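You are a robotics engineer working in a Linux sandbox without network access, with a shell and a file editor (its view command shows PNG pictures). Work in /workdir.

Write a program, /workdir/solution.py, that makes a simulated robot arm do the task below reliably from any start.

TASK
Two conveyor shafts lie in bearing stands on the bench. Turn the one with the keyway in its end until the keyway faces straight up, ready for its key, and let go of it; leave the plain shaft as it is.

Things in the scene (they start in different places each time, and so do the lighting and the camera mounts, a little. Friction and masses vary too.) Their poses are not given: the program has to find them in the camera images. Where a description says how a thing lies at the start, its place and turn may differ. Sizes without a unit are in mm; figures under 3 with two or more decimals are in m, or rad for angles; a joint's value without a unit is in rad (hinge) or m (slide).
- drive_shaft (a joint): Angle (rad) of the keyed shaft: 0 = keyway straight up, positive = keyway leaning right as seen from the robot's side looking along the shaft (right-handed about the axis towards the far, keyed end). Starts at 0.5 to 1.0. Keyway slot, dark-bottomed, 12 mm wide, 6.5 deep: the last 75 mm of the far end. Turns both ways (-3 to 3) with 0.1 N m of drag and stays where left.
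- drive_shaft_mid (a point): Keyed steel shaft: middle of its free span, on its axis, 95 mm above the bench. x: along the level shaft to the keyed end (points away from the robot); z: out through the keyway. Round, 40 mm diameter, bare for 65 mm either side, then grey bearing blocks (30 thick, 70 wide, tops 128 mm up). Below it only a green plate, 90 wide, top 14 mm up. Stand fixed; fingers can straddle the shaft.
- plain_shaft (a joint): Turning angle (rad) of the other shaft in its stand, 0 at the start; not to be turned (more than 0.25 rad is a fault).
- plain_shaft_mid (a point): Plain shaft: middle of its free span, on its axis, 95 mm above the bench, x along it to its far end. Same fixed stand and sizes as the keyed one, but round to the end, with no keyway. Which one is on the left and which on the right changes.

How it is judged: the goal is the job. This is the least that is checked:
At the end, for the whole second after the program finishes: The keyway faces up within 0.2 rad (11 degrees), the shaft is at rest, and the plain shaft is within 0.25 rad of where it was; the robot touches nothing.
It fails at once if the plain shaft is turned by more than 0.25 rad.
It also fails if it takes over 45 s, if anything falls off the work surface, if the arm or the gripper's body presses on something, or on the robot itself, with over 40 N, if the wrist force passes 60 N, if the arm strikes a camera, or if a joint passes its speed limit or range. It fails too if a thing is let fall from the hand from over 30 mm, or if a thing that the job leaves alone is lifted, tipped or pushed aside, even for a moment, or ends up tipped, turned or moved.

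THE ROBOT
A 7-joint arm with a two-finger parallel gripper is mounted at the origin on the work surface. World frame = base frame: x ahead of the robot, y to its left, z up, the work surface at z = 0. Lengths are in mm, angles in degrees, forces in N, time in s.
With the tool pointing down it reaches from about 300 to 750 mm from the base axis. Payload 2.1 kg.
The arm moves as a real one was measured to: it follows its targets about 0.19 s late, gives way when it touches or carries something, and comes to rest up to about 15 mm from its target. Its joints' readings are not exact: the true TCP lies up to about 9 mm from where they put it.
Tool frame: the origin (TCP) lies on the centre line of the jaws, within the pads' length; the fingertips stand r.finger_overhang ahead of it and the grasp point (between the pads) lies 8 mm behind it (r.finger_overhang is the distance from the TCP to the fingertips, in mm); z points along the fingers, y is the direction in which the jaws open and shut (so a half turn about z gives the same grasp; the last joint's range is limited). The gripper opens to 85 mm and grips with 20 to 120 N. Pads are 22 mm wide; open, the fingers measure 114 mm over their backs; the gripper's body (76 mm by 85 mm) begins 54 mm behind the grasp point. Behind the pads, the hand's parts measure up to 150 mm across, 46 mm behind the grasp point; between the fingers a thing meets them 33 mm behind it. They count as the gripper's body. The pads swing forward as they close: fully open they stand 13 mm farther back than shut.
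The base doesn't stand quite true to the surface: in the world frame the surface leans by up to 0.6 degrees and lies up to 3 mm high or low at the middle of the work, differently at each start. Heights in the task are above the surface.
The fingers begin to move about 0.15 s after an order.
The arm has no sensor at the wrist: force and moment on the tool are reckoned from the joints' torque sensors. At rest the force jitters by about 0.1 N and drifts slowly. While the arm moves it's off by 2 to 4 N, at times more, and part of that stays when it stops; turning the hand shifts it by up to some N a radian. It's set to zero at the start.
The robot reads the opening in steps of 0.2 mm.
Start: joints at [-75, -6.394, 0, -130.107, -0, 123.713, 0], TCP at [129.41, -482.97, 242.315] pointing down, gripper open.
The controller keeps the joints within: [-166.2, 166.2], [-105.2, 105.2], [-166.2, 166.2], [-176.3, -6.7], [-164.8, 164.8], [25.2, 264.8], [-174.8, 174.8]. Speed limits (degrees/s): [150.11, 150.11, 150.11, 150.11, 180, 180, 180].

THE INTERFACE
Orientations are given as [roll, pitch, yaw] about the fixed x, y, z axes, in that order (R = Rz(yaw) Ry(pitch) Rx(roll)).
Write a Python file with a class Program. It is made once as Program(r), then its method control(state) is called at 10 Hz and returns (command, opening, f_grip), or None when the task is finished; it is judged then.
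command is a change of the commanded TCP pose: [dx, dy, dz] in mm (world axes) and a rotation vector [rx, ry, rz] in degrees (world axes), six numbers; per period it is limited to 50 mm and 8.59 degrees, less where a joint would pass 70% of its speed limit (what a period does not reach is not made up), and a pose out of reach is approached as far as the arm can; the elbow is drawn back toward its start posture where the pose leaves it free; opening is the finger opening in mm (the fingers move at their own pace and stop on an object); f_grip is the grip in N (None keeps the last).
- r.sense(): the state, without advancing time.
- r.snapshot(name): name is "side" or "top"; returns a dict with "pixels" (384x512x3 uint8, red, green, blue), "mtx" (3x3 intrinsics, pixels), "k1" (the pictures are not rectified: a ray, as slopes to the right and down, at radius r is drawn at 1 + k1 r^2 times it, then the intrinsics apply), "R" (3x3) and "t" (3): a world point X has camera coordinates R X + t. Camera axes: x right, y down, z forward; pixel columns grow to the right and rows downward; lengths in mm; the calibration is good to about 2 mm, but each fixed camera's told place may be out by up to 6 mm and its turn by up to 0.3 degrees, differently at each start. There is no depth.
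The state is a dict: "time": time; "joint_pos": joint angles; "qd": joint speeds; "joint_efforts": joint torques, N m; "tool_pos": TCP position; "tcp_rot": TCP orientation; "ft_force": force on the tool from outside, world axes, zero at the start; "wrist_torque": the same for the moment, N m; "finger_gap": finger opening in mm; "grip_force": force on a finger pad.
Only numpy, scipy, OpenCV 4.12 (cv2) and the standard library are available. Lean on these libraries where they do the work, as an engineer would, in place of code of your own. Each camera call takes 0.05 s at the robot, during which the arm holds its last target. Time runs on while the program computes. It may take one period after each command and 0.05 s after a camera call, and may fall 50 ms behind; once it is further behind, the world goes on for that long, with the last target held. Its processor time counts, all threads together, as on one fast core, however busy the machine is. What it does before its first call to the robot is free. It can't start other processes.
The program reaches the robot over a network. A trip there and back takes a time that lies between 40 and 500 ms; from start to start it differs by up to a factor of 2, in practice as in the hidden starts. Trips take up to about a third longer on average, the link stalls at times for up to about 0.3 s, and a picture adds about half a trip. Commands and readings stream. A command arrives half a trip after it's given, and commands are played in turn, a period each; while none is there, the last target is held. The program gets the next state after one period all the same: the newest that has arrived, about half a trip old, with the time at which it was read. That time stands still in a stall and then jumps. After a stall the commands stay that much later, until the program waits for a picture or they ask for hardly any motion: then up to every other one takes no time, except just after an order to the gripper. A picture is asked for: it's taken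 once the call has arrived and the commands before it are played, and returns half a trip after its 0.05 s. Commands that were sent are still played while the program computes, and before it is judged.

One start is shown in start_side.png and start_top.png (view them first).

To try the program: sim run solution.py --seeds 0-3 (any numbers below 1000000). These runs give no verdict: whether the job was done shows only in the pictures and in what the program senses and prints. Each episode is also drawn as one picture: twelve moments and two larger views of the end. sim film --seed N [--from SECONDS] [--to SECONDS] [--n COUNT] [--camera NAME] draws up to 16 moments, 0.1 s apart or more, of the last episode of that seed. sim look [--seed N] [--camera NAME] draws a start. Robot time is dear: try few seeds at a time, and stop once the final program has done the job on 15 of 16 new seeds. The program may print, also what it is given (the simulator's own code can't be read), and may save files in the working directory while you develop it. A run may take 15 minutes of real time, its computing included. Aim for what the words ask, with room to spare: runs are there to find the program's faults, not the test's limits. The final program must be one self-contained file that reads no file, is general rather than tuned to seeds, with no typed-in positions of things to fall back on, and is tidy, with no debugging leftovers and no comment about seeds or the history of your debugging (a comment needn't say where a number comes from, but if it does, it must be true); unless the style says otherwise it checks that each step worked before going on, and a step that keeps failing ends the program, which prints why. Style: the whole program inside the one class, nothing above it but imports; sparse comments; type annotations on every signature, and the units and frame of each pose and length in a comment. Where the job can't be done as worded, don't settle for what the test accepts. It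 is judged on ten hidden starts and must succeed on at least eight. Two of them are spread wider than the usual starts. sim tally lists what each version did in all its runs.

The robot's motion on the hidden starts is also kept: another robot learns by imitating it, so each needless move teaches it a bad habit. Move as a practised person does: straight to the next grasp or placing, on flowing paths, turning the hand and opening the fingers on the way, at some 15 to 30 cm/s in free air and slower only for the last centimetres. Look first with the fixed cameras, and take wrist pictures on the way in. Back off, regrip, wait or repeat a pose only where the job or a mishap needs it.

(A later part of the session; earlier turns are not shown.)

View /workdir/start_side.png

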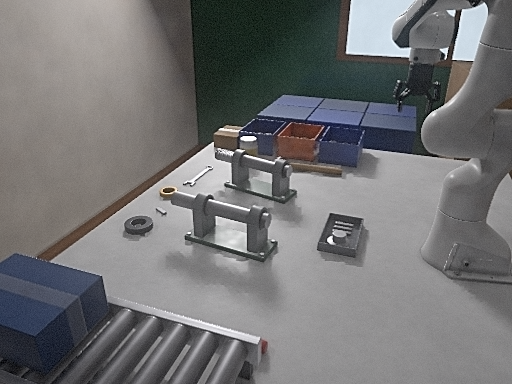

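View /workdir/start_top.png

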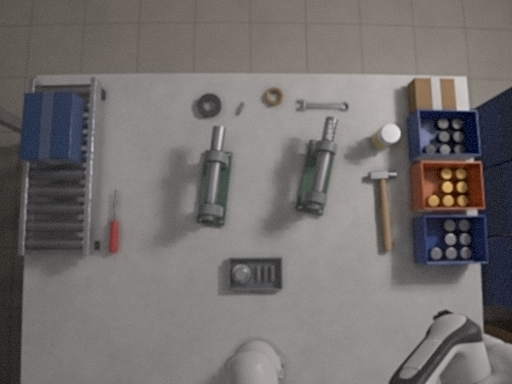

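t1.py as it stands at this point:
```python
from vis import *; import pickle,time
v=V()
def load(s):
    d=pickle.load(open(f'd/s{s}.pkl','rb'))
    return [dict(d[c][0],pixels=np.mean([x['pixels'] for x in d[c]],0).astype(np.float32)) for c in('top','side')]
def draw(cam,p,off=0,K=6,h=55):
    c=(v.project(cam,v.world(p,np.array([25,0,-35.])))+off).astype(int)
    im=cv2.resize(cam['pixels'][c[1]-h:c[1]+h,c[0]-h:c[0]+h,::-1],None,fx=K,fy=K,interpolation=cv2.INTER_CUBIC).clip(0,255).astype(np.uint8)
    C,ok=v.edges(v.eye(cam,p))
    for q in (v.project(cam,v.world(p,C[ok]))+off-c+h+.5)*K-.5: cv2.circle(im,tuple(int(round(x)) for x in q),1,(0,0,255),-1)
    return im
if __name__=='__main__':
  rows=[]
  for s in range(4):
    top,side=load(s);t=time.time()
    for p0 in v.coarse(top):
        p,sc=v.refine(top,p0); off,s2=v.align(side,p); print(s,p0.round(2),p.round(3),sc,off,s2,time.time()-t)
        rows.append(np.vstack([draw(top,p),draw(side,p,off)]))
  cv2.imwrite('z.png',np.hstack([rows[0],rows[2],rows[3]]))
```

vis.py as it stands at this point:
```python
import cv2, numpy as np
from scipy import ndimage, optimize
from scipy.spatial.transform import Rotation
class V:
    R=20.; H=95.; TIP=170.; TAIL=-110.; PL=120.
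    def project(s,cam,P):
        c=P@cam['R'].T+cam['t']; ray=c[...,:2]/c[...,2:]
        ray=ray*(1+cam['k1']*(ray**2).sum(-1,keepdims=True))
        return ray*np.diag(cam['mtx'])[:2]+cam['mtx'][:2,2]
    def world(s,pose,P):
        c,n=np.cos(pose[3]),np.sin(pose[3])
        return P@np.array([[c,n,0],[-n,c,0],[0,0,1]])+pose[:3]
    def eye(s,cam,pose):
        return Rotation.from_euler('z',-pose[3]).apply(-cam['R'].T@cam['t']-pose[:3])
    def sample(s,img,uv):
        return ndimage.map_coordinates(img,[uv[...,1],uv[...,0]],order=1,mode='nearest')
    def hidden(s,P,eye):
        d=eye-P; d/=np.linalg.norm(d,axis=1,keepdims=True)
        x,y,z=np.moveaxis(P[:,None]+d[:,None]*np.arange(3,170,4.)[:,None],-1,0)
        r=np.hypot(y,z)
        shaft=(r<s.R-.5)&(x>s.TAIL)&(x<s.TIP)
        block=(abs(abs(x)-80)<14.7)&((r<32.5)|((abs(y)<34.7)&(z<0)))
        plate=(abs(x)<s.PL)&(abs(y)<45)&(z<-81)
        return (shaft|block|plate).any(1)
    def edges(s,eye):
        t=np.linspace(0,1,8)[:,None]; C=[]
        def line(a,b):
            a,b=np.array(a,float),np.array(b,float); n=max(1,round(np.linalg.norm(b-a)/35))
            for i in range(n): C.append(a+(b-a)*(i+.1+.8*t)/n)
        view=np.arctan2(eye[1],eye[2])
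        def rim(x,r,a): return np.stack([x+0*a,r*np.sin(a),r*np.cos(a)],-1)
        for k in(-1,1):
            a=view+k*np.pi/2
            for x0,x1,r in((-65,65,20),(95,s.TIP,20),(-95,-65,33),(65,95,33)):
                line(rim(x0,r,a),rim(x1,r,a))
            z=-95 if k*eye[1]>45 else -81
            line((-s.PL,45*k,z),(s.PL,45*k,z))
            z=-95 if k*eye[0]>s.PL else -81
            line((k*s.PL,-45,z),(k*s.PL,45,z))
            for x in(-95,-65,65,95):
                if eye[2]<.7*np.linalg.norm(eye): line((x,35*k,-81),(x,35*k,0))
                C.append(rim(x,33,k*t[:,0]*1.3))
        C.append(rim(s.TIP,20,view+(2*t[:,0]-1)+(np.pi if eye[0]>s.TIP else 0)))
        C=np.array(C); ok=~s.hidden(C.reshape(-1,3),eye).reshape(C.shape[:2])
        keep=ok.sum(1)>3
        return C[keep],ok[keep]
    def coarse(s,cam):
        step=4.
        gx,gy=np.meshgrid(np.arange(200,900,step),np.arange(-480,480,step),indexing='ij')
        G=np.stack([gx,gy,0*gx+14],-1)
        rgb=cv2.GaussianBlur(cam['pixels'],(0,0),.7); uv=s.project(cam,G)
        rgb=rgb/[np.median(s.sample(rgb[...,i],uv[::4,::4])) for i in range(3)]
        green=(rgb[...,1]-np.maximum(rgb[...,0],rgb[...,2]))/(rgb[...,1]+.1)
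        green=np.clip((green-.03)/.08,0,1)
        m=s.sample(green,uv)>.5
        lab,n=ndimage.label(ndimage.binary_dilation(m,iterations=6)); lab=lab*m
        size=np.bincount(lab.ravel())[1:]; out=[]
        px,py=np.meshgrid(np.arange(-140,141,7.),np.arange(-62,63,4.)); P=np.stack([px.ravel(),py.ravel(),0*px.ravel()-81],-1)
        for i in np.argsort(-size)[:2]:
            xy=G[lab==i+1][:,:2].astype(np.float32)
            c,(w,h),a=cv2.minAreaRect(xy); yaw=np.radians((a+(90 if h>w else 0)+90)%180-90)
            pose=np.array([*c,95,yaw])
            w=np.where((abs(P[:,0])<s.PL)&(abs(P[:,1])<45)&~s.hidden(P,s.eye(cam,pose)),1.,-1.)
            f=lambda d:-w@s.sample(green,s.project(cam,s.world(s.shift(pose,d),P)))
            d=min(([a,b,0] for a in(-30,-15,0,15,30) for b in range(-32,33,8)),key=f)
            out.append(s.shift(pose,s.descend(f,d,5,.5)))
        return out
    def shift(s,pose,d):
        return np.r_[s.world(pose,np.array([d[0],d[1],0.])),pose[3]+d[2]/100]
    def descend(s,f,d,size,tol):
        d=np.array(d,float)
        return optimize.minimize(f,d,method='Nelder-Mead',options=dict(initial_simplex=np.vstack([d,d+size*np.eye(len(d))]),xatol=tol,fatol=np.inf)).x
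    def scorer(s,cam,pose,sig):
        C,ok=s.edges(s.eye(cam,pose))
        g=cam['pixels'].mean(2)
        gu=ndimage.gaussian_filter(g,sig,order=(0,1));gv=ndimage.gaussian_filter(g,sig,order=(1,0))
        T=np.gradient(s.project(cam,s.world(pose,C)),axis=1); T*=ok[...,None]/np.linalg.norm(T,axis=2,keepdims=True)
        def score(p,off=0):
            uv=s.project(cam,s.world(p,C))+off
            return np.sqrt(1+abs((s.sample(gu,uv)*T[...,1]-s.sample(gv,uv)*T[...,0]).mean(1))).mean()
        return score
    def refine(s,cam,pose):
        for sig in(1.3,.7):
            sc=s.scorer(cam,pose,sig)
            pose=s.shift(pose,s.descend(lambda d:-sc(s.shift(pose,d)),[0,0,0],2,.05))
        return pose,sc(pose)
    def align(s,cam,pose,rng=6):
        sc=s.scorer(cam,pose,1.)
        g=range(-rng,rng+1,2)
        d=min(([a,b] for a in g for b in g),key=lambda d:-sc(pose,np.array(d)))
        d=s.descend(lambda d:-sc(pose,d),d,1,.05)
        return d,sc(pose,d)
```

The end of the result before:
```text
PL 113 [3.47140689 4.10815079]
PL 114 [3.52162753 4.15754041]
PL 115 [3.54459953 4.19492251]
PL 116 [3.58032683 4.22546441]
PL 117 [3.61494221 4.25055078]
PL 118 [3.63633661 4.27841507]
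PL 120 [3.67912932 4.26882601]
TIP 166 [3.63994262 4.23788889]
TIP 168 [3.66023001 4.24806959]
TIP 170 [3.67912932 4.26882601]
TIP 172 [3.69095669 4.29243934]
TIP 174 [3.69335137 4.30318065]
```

```bash
cd /workdir; ls L | wc -l; sed -i 's/TIP=170./TIP=172./' vis.py; cat > t3.py <<'E'
from t1 import *
top0,side0=load(1)
def strip(cam,p,xs,us,off=0):
    e=v.eye(cam,p); a=np.arctan2(e[1],e[2])
    X,U=np.meshgrid(xs,us,indexing='ij'); W=np.sqrt(np.maximum(400-U*U,0))
    P=np.stack([X,W*np.sin(a)-U*np.cos(a),W*np.cos(a)+U*np.sin(a)],-1)
    return v.sample(cam['pixels'].mean(2),v.project(cam,v.world(p,P))+off)
def job(s):
    top=dict(top0,pixels=cv2.imread(f'L/top_{s}.png')[...,::-1].astype(np.float32))
    side=dict(side0,pixels=cv2.imread(f'L/side_{s}.png')[...,::-1].astype(np.float32))
    ps=[v.refine(top,p) for p in v.coarse(top)]; ps.sort(key=lambda p:-p[0][1]); o=[]
    for p,sc in ps:
        f=v.scorer(side,p,1.3); g=range(-26,27,2)
        d=max(([a,b] for a in g for b in g),key=lambda d:f(p,np.array(d)))
        f=v.scorer(side,p,.9)
        d=v.descend(lambda d:-f(v.shift(p,[0,d[3]*10,d[2]]),d[:2]),[*d,0,0],1.5,.05)
        m=side['mtx'].copy(); m[:2,2]+=d[:2]
        o.append(dict(p=p,sc=sc,top=top,side=dict(side,mtx=m),ps=v.shift(p,[0,d[3]*10,d[2]])))
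    return o
if __name__=='__main__':
    from multiprocessing import Pool
    A=Pool(4).map(job,range(80)); pickle.dump(A,open('A.pkl','wb'))
    print(np.round([[o['sc'] for o in a] for a in A],1).T); P=np.array([[o['p'] for o in a] for a in A]); print(P.min(0),P.max(0),np.linalg.norm(P[:,0,:2]-P[:,1,:2],axis=1).min())
    T=[]
    for s,a in enumerate(A[:48]):
        t=np.hstack([strip(o[c],o[k],np.arange(185,-70,-1.),np.arange(-28,28.1,1)) for c,k in(('top','p'),('side','ps')) for o in a]+[np.zeros((255,6))]).astype(np.uint8)
        cv2.putText(t,str(s),(2,250),0,.5,255); T.append(t)
    cv2.imwrite('z.png',np.vstack([np.hstack(T[i:i+8]) for i in range(0,48,8)]))
E
OMP_NUM_THREADS=1 python3 t3.py
```

View /workdir/z.png

```text
160
Traceback (most recent call last):
  File "/workdir/t3.py", line 23, in <module>
    print(np.round([[o['sc'] for o in a] for a in A],1).T); P=np.array([[o['p'] for o in a] for a in A]); print(P.min(0),P.max(0),np.linalg.norm(P[:,0,:2]-P[:,1,:2],axis=1).min())
          ~~~~~~~~^^^^^^^^^^^^^^^^^^^^^^^^^^^^^^^^^^^^^
ValueError: setting an array element with a sequence. The requested array has an inhomogeneous shape after 1 dimensions. The detected shape was (80,) + inhomogeneous part.
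```

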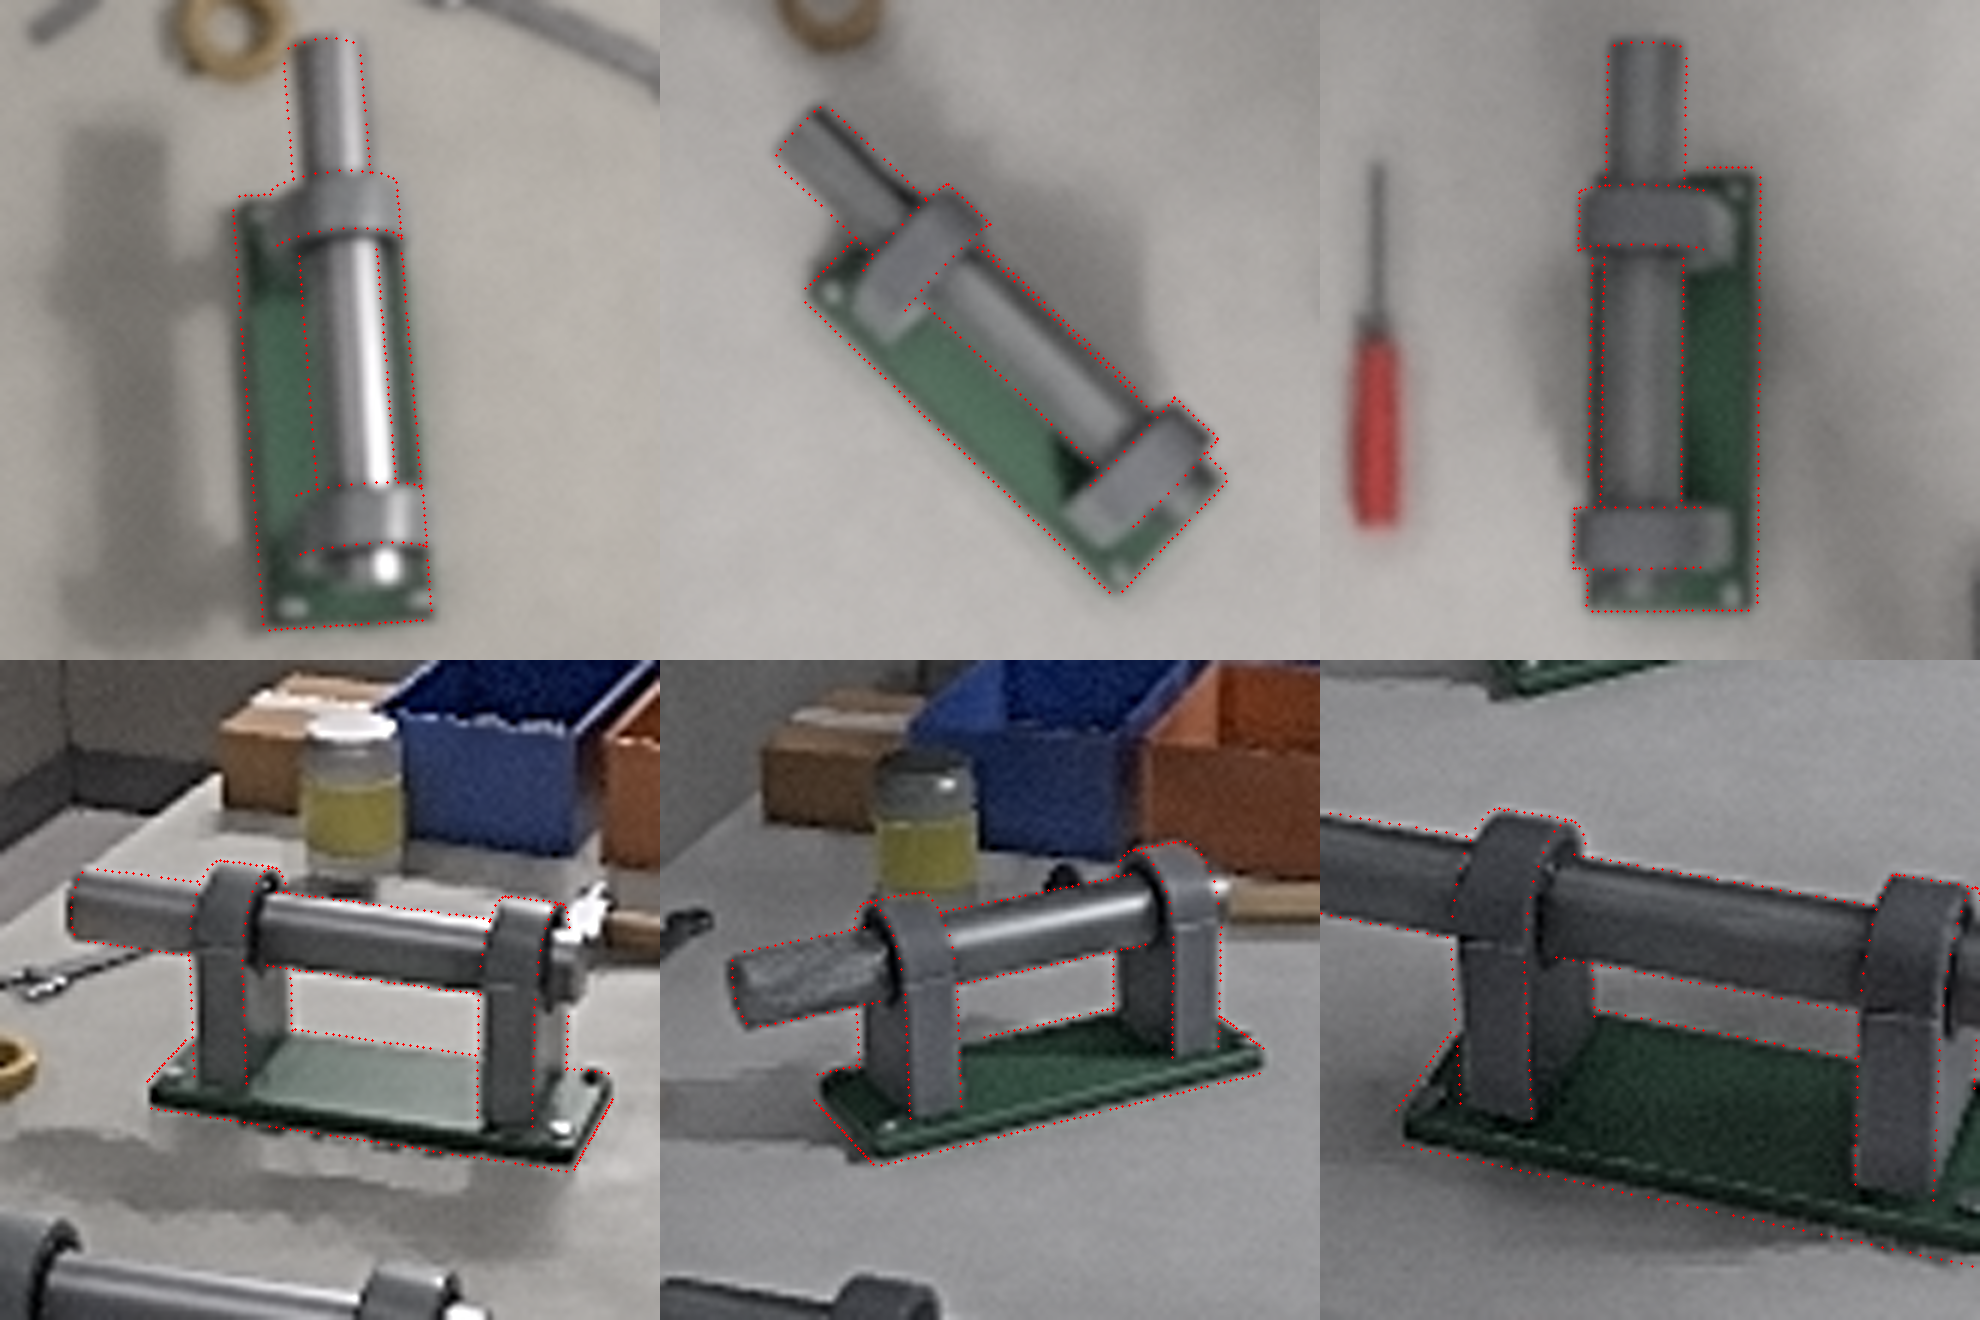

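```bash
cd /workdir; python3 -c "
import pickle,numpy as np,cv2
A=pickle.load(open('A.pkl','rb'))
bad=[s for s,a in enumerate(A) if len(a)<2 or min(o['sc'] for o in a)<2.9]
print([(s,[round(o['sc'],2) for o in A[s]]) for s in bad])
cv2.imwrite('z.png',np.hstack([cv2.imread(f'L/top_{s}.png')[60:300,110:400] for s in bad[:4]]))"
```

View /workdir/z.png

```text
[(34, []), (35, [np.float64(3.11), np.float64(1.8)]), (41, []), (42, []), (53, [np.float64(1.92), np.float64(3.28)]), (60, [np.float64(3.78)]), (69, [np.float64(2.99)]), (70, [np.float64(3.31)]), (71, [])]
```

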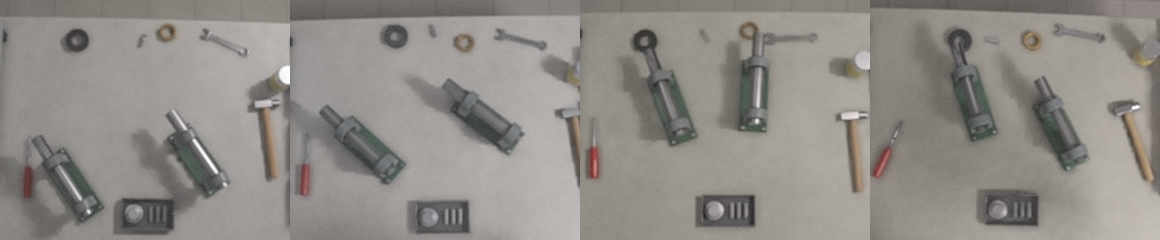

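```bash
cd /workdir; python3 - <<'E'
s=open('vis.py').read()
s=s.replace("""        green=(rgb[...,1]-np.maximum(rgb[...,0],rgb[...,2]))/(rgb[...,1]+.1)
        green=np.clip((green-.03)/.08,0,1)
""","""        green=np.minimum(rgb[...,1]-rgb[...,0],2*(rgb[...,1]-rgb[...,2]))/(rgb[...,1]+.2)
        s.level=np.percentile(s.sample(green,uv),99.3)
        green=np.clip(green/s.level*2-.4,0,1); s.green=green
""")
open('vis.py','w').write(s)
E
OMP_NUM_THREADS=1 python3 t3.py
```

View /workdir/z.png

```text
[[3.5 3.7 3.7 3.6 3.7 3.4 3.3 3.9 3.6 3.6 3.4 3.7 3.4 3.4 3.6 3.2 3.7 3.4
  3.2 3.1 3.4 2.9 3.3 3.5 3.3 3.5 3.2 3.5 3.2 3.7 3.5 3.6 3.4 3.6 3.3 3.1
  3.2 3.4 3.4 3.3 3.3 2.9 2.8 3.2 3.6 3.4 3.1 3.3 3.3 3.2 3.6 3.6 3.6 3.1
  3.  3.3 3.6 3.4 3.4 3.  3.4 3.3 3.5 3.3 3.2 3.3 3.4 3.9 3.1 3.  3.3 3.2
  3.7 3.8 3.3 3.5 3.5 3.2 3.4 3.1]
 [3.8 3.8 3.5 3.8 3.9 3.7 3.2 3.8 3.7 3.7 3.6 3.9 3.7 3.2 3.5 3.6 3.6 3.5
  3.8 3.6 3.4 3.6 3.8 3.7 3.4 3.4 3.6 3.6 3.3 4.1 3.5 3.5 3.7 3.6 3.4 3.5
  3.7 3.5 3.4 3.4 3.6 3.  3.  3.5 3.7 3.5 3.8 3.1 3.6 3.6 3.6 3.6 3.7 3.3
  3.3 3.5 3.7 3.5 3.4 3.8 3.8 3.6 3.7 3.3 3.4 4.  3.4 3.6 3.1 3.1 3.2 2.9
  3.6 3.6 3.2 3.7 3.5 3.7 3.1 3.2]]
[[ 377.9260461    23.04189424   95.           -0.96277631]
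 [ 395.83049896 -339.44279907   95.           -0.86376126]] [[713.16625134 377.44563526  95.           0.82557567]
 [714.70858015 -28.69157988  95.           0.8892048 ]] 190.72806574505302
```

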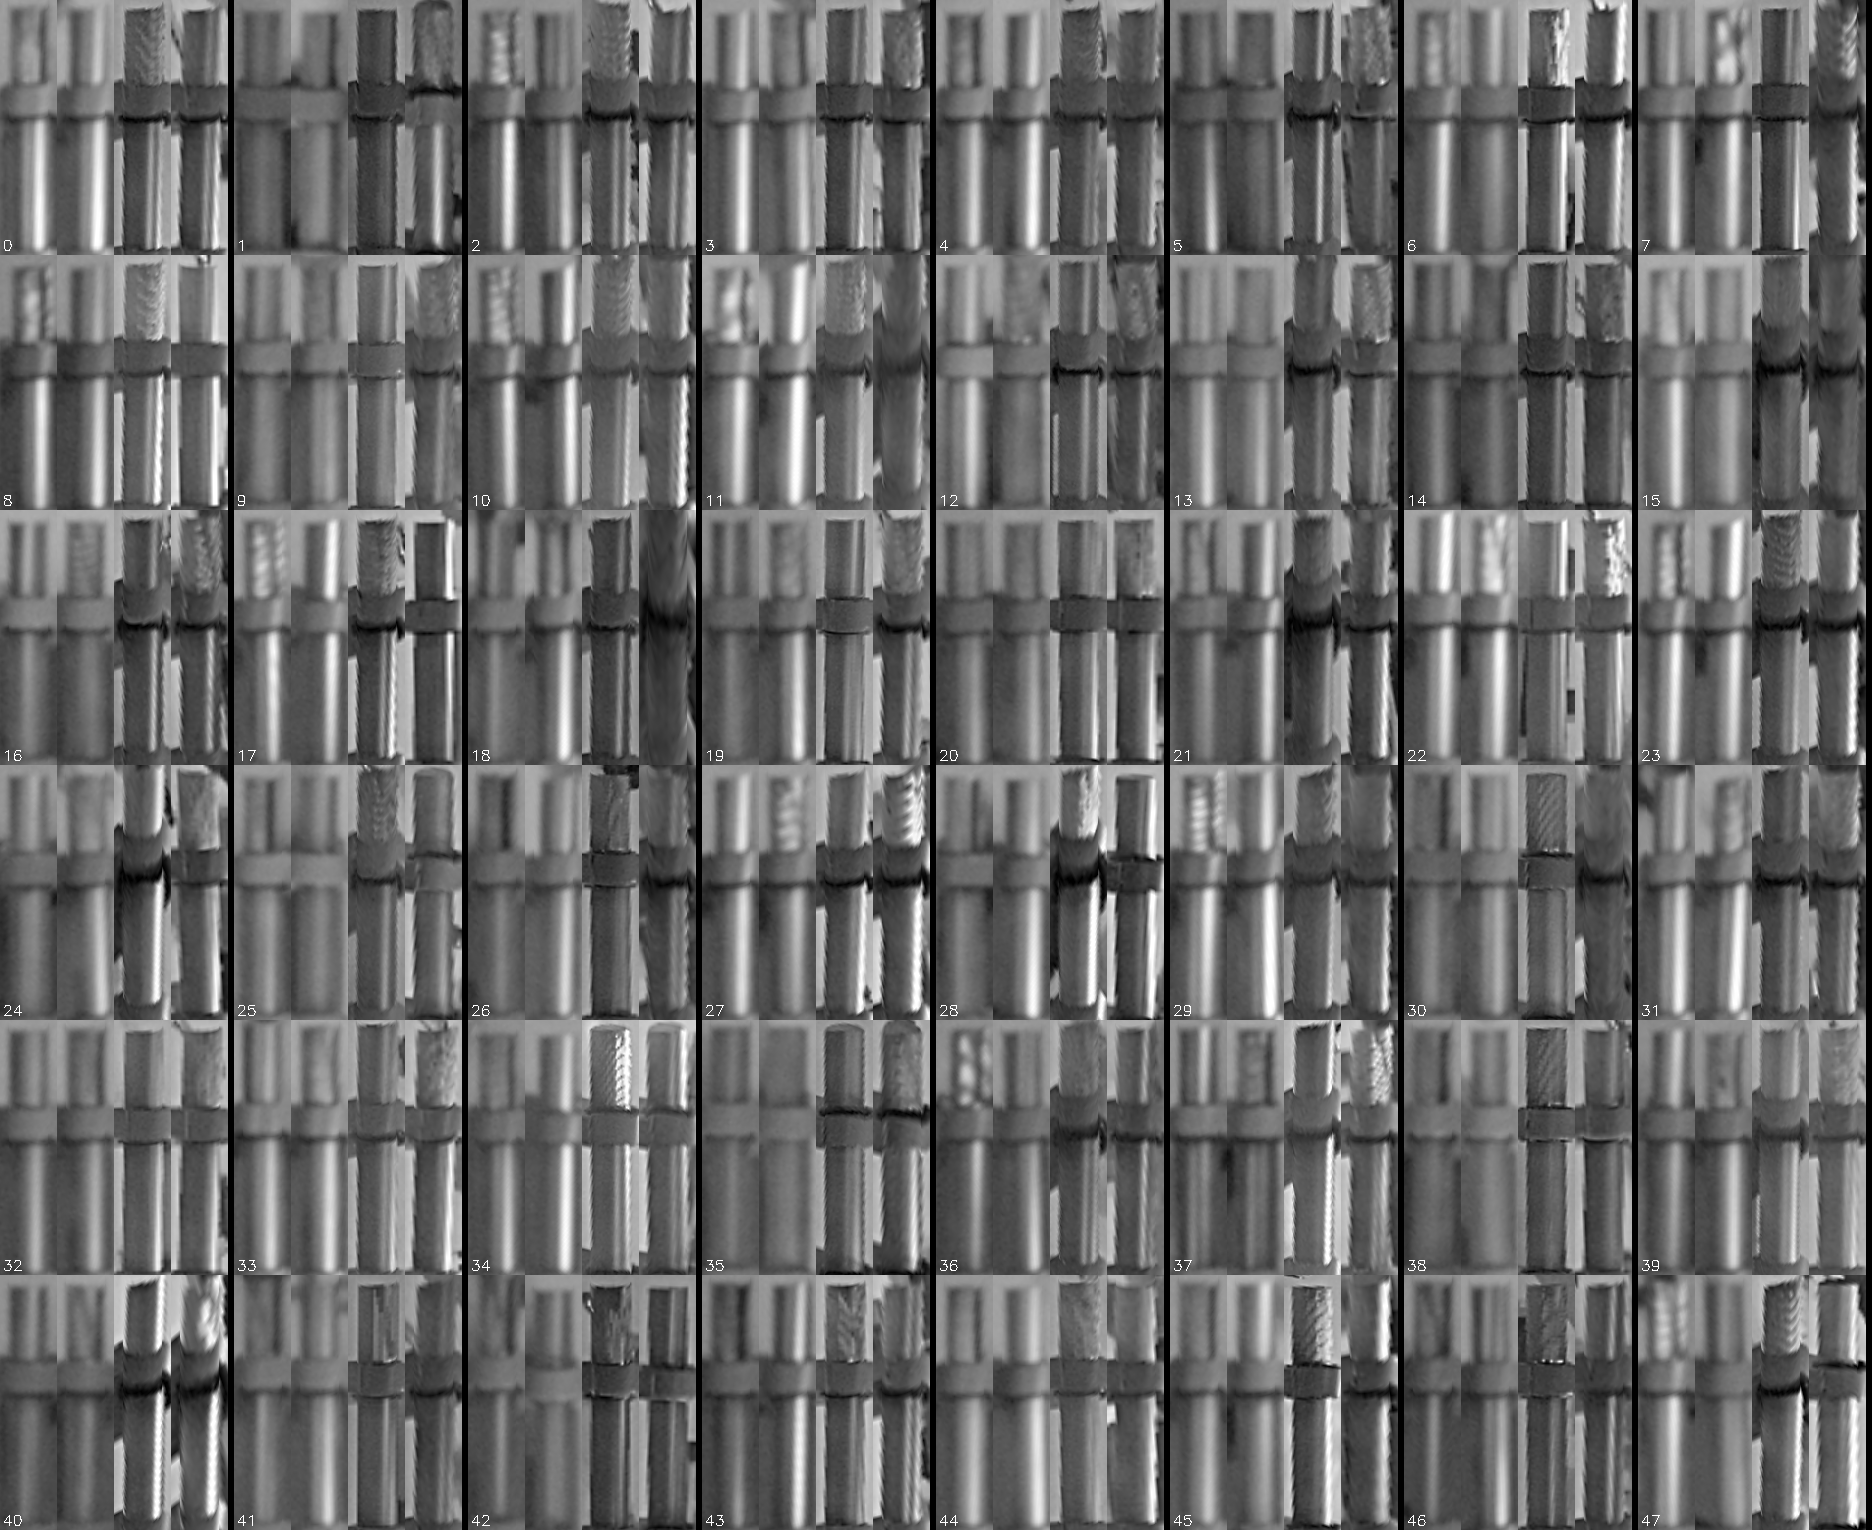

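```bash
cd /workdir; cat > t4.py <<'E'
from t3 import *
np.set_printoptions(precision=2,suppress=True,linewidth=170)
A=pickle.load(open('A.pkl','rb'))
def rough(S):
    x=np.linspace(-1,1,len(S)); B=np.vander(x,3)
    return np.median((S-B@np.linalg.lstsq(B,S,rcond=None)[0]).std(0))
def feats(o):
    f=[]; us=np.arange(-16,16.1,1)
    for c,k in(('top','p'),('side','ps')):
        E=strip(o[c],o[k],np.arange(112,164,1.5),us); S=strip(o[c],o[k],np.arange(-20,48,1.5),us)
        f.append(np.log(rough(E[:,3:-3])/rough(S[:,3:-3])))
        r=np.log(E.mean(0)/S[-20:].mean(0))
        if c=='top':
            e=np.log(E.mean(0)); f.append(np.median(e[2:16])-e[20:31].min())
            f.append(r[3:13].mean()-r[20:31].min())
    return f
if __name__=='__main__':
  F=np.array([[feats(o) for o in a] for a in A]); D=F[:,0]-F[:,1]
  w=1/D.std(0)
  for i in range(5):
    y=np.sign(D@w); Z=D*y[:,None]; w=np.linalg.solve(np.cov(Z.T),Z.mean(0))
  print(w,Z.mean(0),Z.std(0),(Z<0).sum(0))
  K=np.where(y[:,None]>0,F[:,0],F[:,1]);Pn=np.where(y[:,None]<0,F[:,0],F[:,1])
  print(np.percentile(K,[0,5,50,95,100],axis=0));print(np.percentile(Pn,[0,5,50,95,100],axis=0))
  o=np.argsort(Z@w)[:12]; T=[]
  for s in o:
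    print(s,y[s],round(Z[s]@w,1),K[s],Pn[s])
    t=np.hstack([strip(o[c],o[k],np.arange(185,-30,-.5),np.arange(-28,28.1,.5)) for c,k in(('top','p'),('side','ps')) for o in A[s]]+[np.zeros((430,6))])
    t=np.clip((t-30)*1.6,0,255).astype(np.uint8);cv2.putText(t,str(s),(2,420),0,.7,255); T.append(t)
  cv2.imwrite('z.png',np.vstack([np.hstack(T[i:i+4]) for i in range(0,12,4)]))
E
python3 t4.py
```

View /workdir/z.png

```text
[ 1.28 -0.54  5.31  4.49] [0.67 0.35 0.56 0.91] [0.61 0.38 0.31 0.45] [ 6 14  4  2]
[[-0.16 -0.64  0.09  0.13]
 [-0.06 -0.23  0.28  0.31]
 [ 0.39  0.18  0.73  0.86]
 [ 1.75  0.71  1.22  1.35]
 [ 1.98  0.97  1.32  1.93]]
[[-0.45 -0.57 -0.2  -0.5 ]
 [-0.35 -0.46 -0.04 -0.33]
 [-0.09 -0.13  0.15 -0.06]
 [ 0.11  0.16  0.42  0.28]
 [ 0.34  0.26  0.51  0.81]]
58 1.0 0.2 [-0.06 -0.03  0.09  0.65] [0.04 0.07 0.13 0.56]
13 -1.0 2.6 [-0.05  0.05  0.33  0.5 ] [ 0.02  0.02  0.37 -0.15]
12 -1.0 2.9 [ 0.16 -0.03  0.1   0.53] [-0.14 -0.09  0.18 -0.12]
35 -1.0 3.2 [0.09 0.08 0.11 0.59] [-0.07  0.03  0.06 -0.03]
41 1.0 3.5 [0.16 0.43 0.5  0.33] [-0.1  -0.13  0.27 -0.16]
74 -1.0 3.7 [-0.06  0.04  0.4   0.57] [0.02 0.02 0.14 0.02]
24 -1.0 3.9 [ 0.35 -0.18  0.64  0.81] [-0.23  0.03  0.06  0.81]
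78 -1.0 4.0 [0.13 0.1  0.55 0.62] [-0.2  -0.16  0.45 -0.07]
63 -1.0 4.0 [ 0.09 -0.04  0.29  0.54] [-0.11 -0.04  0.07 -0.05]
31 -1.0 4.3 [ 0.78 -0.2   0.68  0.2 ] [-0.02 -0.35  0.25 -0.04]
53 -1.0 4.4 [-0.11 -0.09  0.53  0.48] [-0.02 -0.04  0.13 -0.05]
5 -1.0 4.6 [-0.06  0.1   0.3   1.08] [-0.1  -0.14  0.51 -0.2 ]
```

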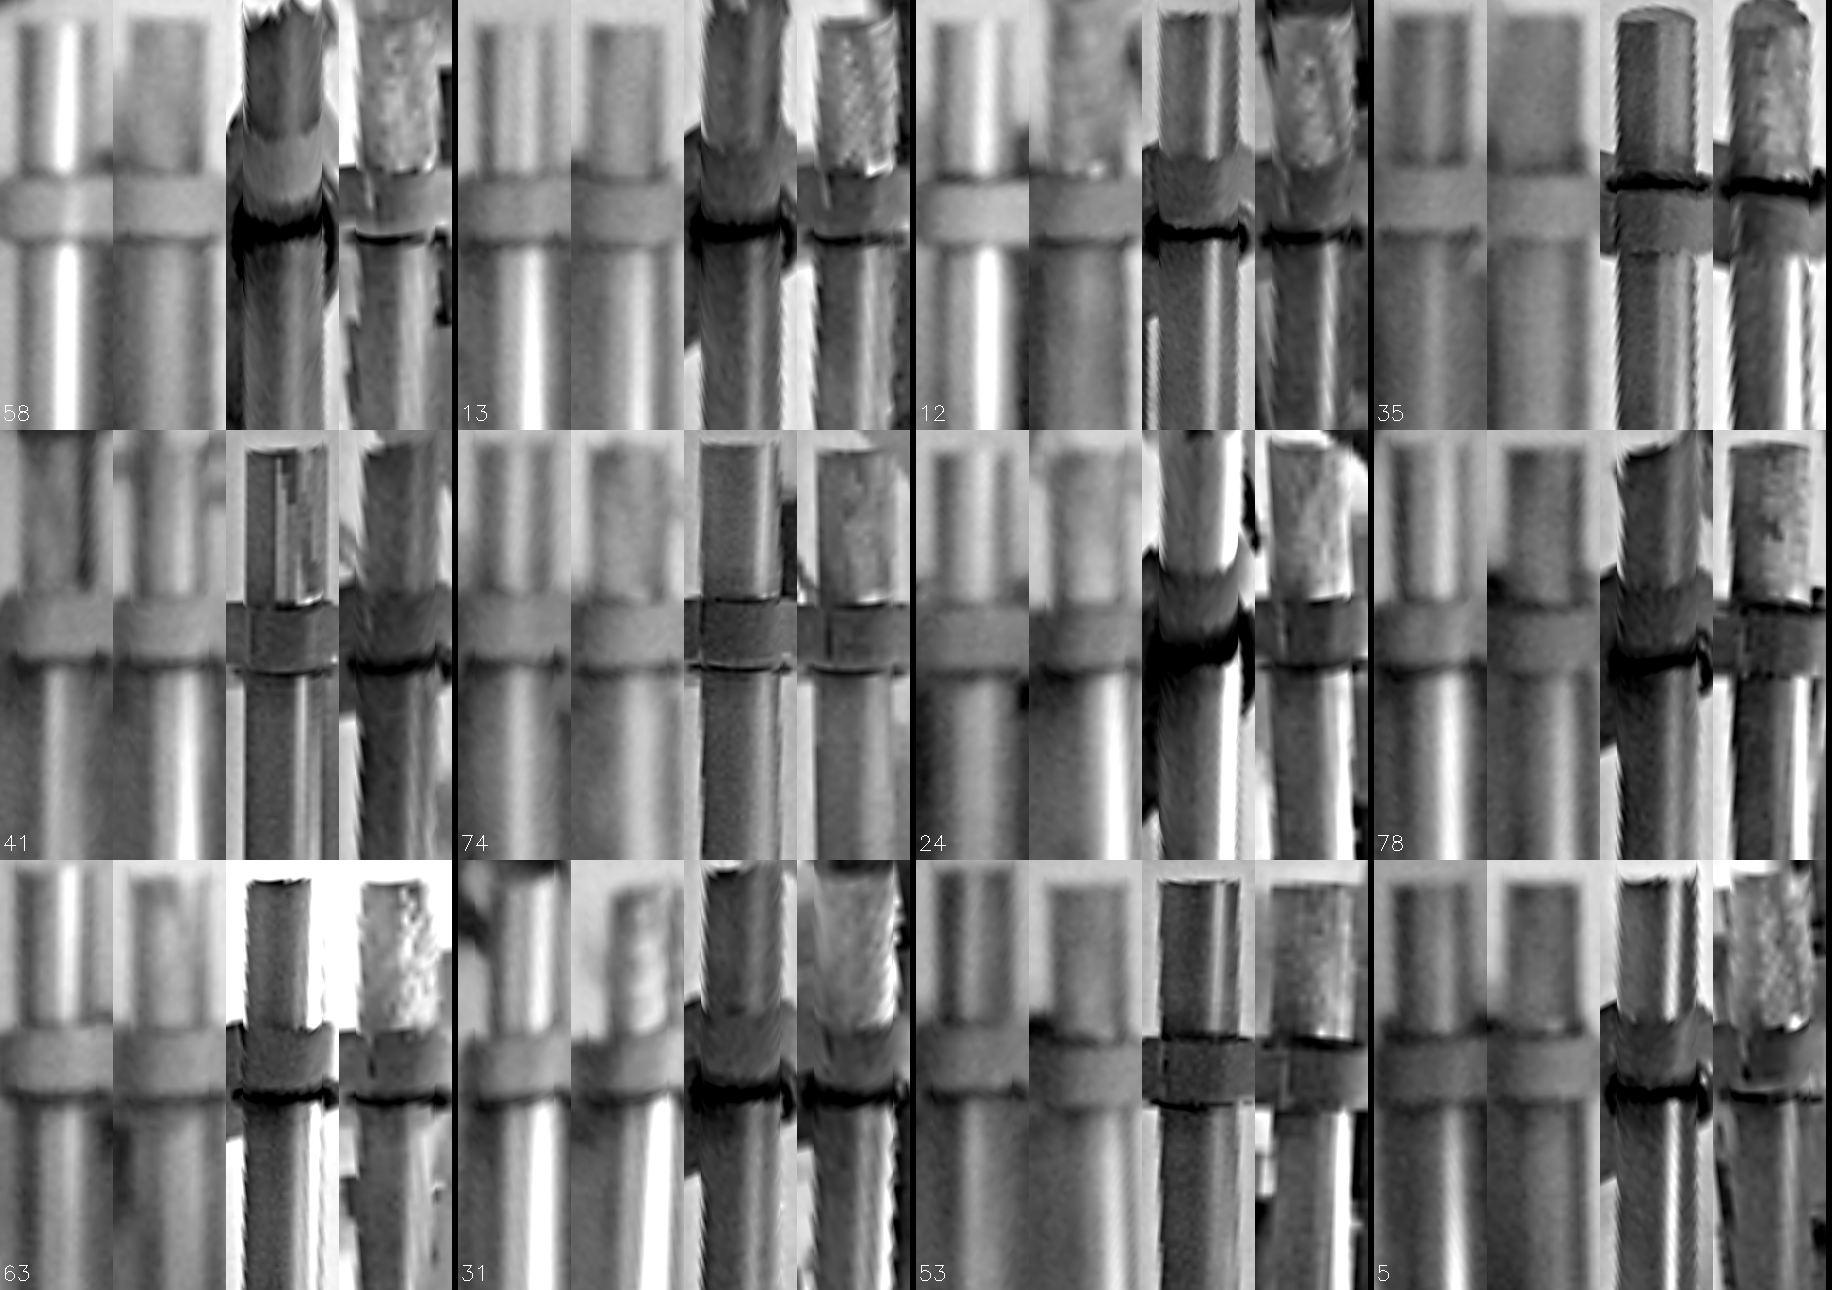

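```bash
cd /workdir; for s in $(seq 80 139); do for c in top side; do sim look --seed $s --camera $c | sed 's/picture: //' | xargs -I{} mv {} L/${c}_$s.png; done; done; sed -i 's/range(80)/range(140)/' t3.py; OMP_NUM_THREADS=1 python3 t3.py | tail -4
python3 - <<'E'
s=open('t4.py').read()
a=s.index('def feats');b=s.index("if __name__")
s=s[:a]+'''def feats(o):
    f=[]; us=np.arange(-14,14.1,1)
    for c,k in(('top','p'),('side','ps')):
        e=v.eye(o[c],o[k]); sl=22*e[0]/np.hypot(e[1],e[2])
        E=strip(o[c],o[k],np.linspace(min(106+max(-sl,0)*1.3,140),164,36),us); S=strip(o[c],o[k],np.linspace(-15,43,36),us)
        f.append(np.log(rough(E[:,2:-2])/rough(S[:,2:-2])))
        r=np.log(E.mean(0)/S.mean(0))
        if c=='top':
            e=np.log(E.mean(0)); f.append(max(0,e[:14].min()-e[17:].min()))
            f.append(np.log(np.diff(S.mean(0)[3:19]).std()/np.diff(E.mean(0)[3:19]).std()))
        else: f.append(r[2:16].mean())
    return f
'''+s[b:]+'''
  P=np.array([[o['p'] for o in a] for a in A]);print(np.sort(np.hypot(P[...,0],P[...,1]).ravel())[[0,1,2,-10,-3,-2,-1]],min(o['sc'] for a in A for o in a))
'''
open('t4.py','w').write(s)
E
python3 t4.py
```

View /workdir/z.png

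```text
  3.5 3.5 3.9 3.9 3.8 3.7 3.4 3.7 3.  3.8 3.9 3.6 3.4 3.7]]
[[ 377.9260461    23.04189424   95.           -0.96277631]
 [ 390.48293751 -339.44279907   95.           -0.86376126]] [[715.36469006 377.44563526  95.           0.82557567]
 [714.70858015 -28.69157988  95.           0.8892048 ]] 190.72806574505302
[ 4.25 10.81  0.91  4.   12.7 ] [0.73 0.17 0.3  0.86 0.13] [0.56 0.19 0.97 0.48 0.13] [ 4  0 59  6 26]
[[-0.17  0.   -1.73 -0.41 -0.04]
 [ 0.14  0.   -1.1   0.08  0.06]
 [ 0.59  0.1   0.01  0.82  0.22]
 [ 1.82  0.55  1.71  1.35  0.34]
 [ 2.25  0.85  2.39  1.8   0.46]]
[[-0.41  0.   -1.32 -1.17 -0.18]
 [-0.2   0.   -0.8  -0.43 -0.04]
 [ 0.03  0.   -0.19 -0.03  0.08]
 [ 0.27  0.    0.7   0.28  0.21]
 [ 0.64  0.03  1.15  0.55  0.27]]
18 -1.0 0.9 [ 0.25  0.02 -0.3  -0.26  0.09] [ 0.03  0.   -0.17 -0.01  0.03]
135 1.0 2.1 [-0.17  0.27 -0.93  0.26  0.13] [ 0.24  0.   -0.66 -0.01  0.13]
15 1.0 3.0 [ 0.45  0.   -0.06 -0.17  0.15] [-0.05  0.   -0.04 -0.41  0.15]
74 -1.0 3.5 [0.32 0.   0.38 0.64 0.04] [ 0.03  0.   -0.42  0.17  0.07]
86 1.0 4.6 [ 0.64  0.15 -0.92  0.88 -0.02] [ 0.02  0.    0.76 -0.1   0.14]
53 -1.0 4.6 [0.29 0.   0.85 0.7  0.07] [ 0.11  0.   -0.29  0.26 -0.02]
32 -1.0 4.7 [0.14 0.1  0.19 0.7  0.17] [ 0.14  0.    1.11 -0.11  0.07]
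73 -1.0 5.2 [ 0.42  0.   -1.43  1.16  0.17] [-0.01  0.    0.24  0.04  0.14]
25 1.0 5.5 [ 0.37  0.4  -1.73  1.1   0.08] [ 0.41  0.   -0.01  0.55  0.03]
102 1.0 5.6 [ 0.75  0.35 -1.06  0.05  0.  ] [-0.19  0.   -0.42  0.1   0.12]
21 1.0 5.6 [ 0.91  0.13 -1.04  0.02  0.23] [ 0.03  0.   -0.68  0.1   0.15]
40 -1.0 5.7 [0.2  0.15 0.36 0.32 0.19] [ 0.13  0.    0.6  -0.23  0.06]
[445.27 447.67 459.19 701.05 726.09 731.31 732.94] 2.76623389452715
```

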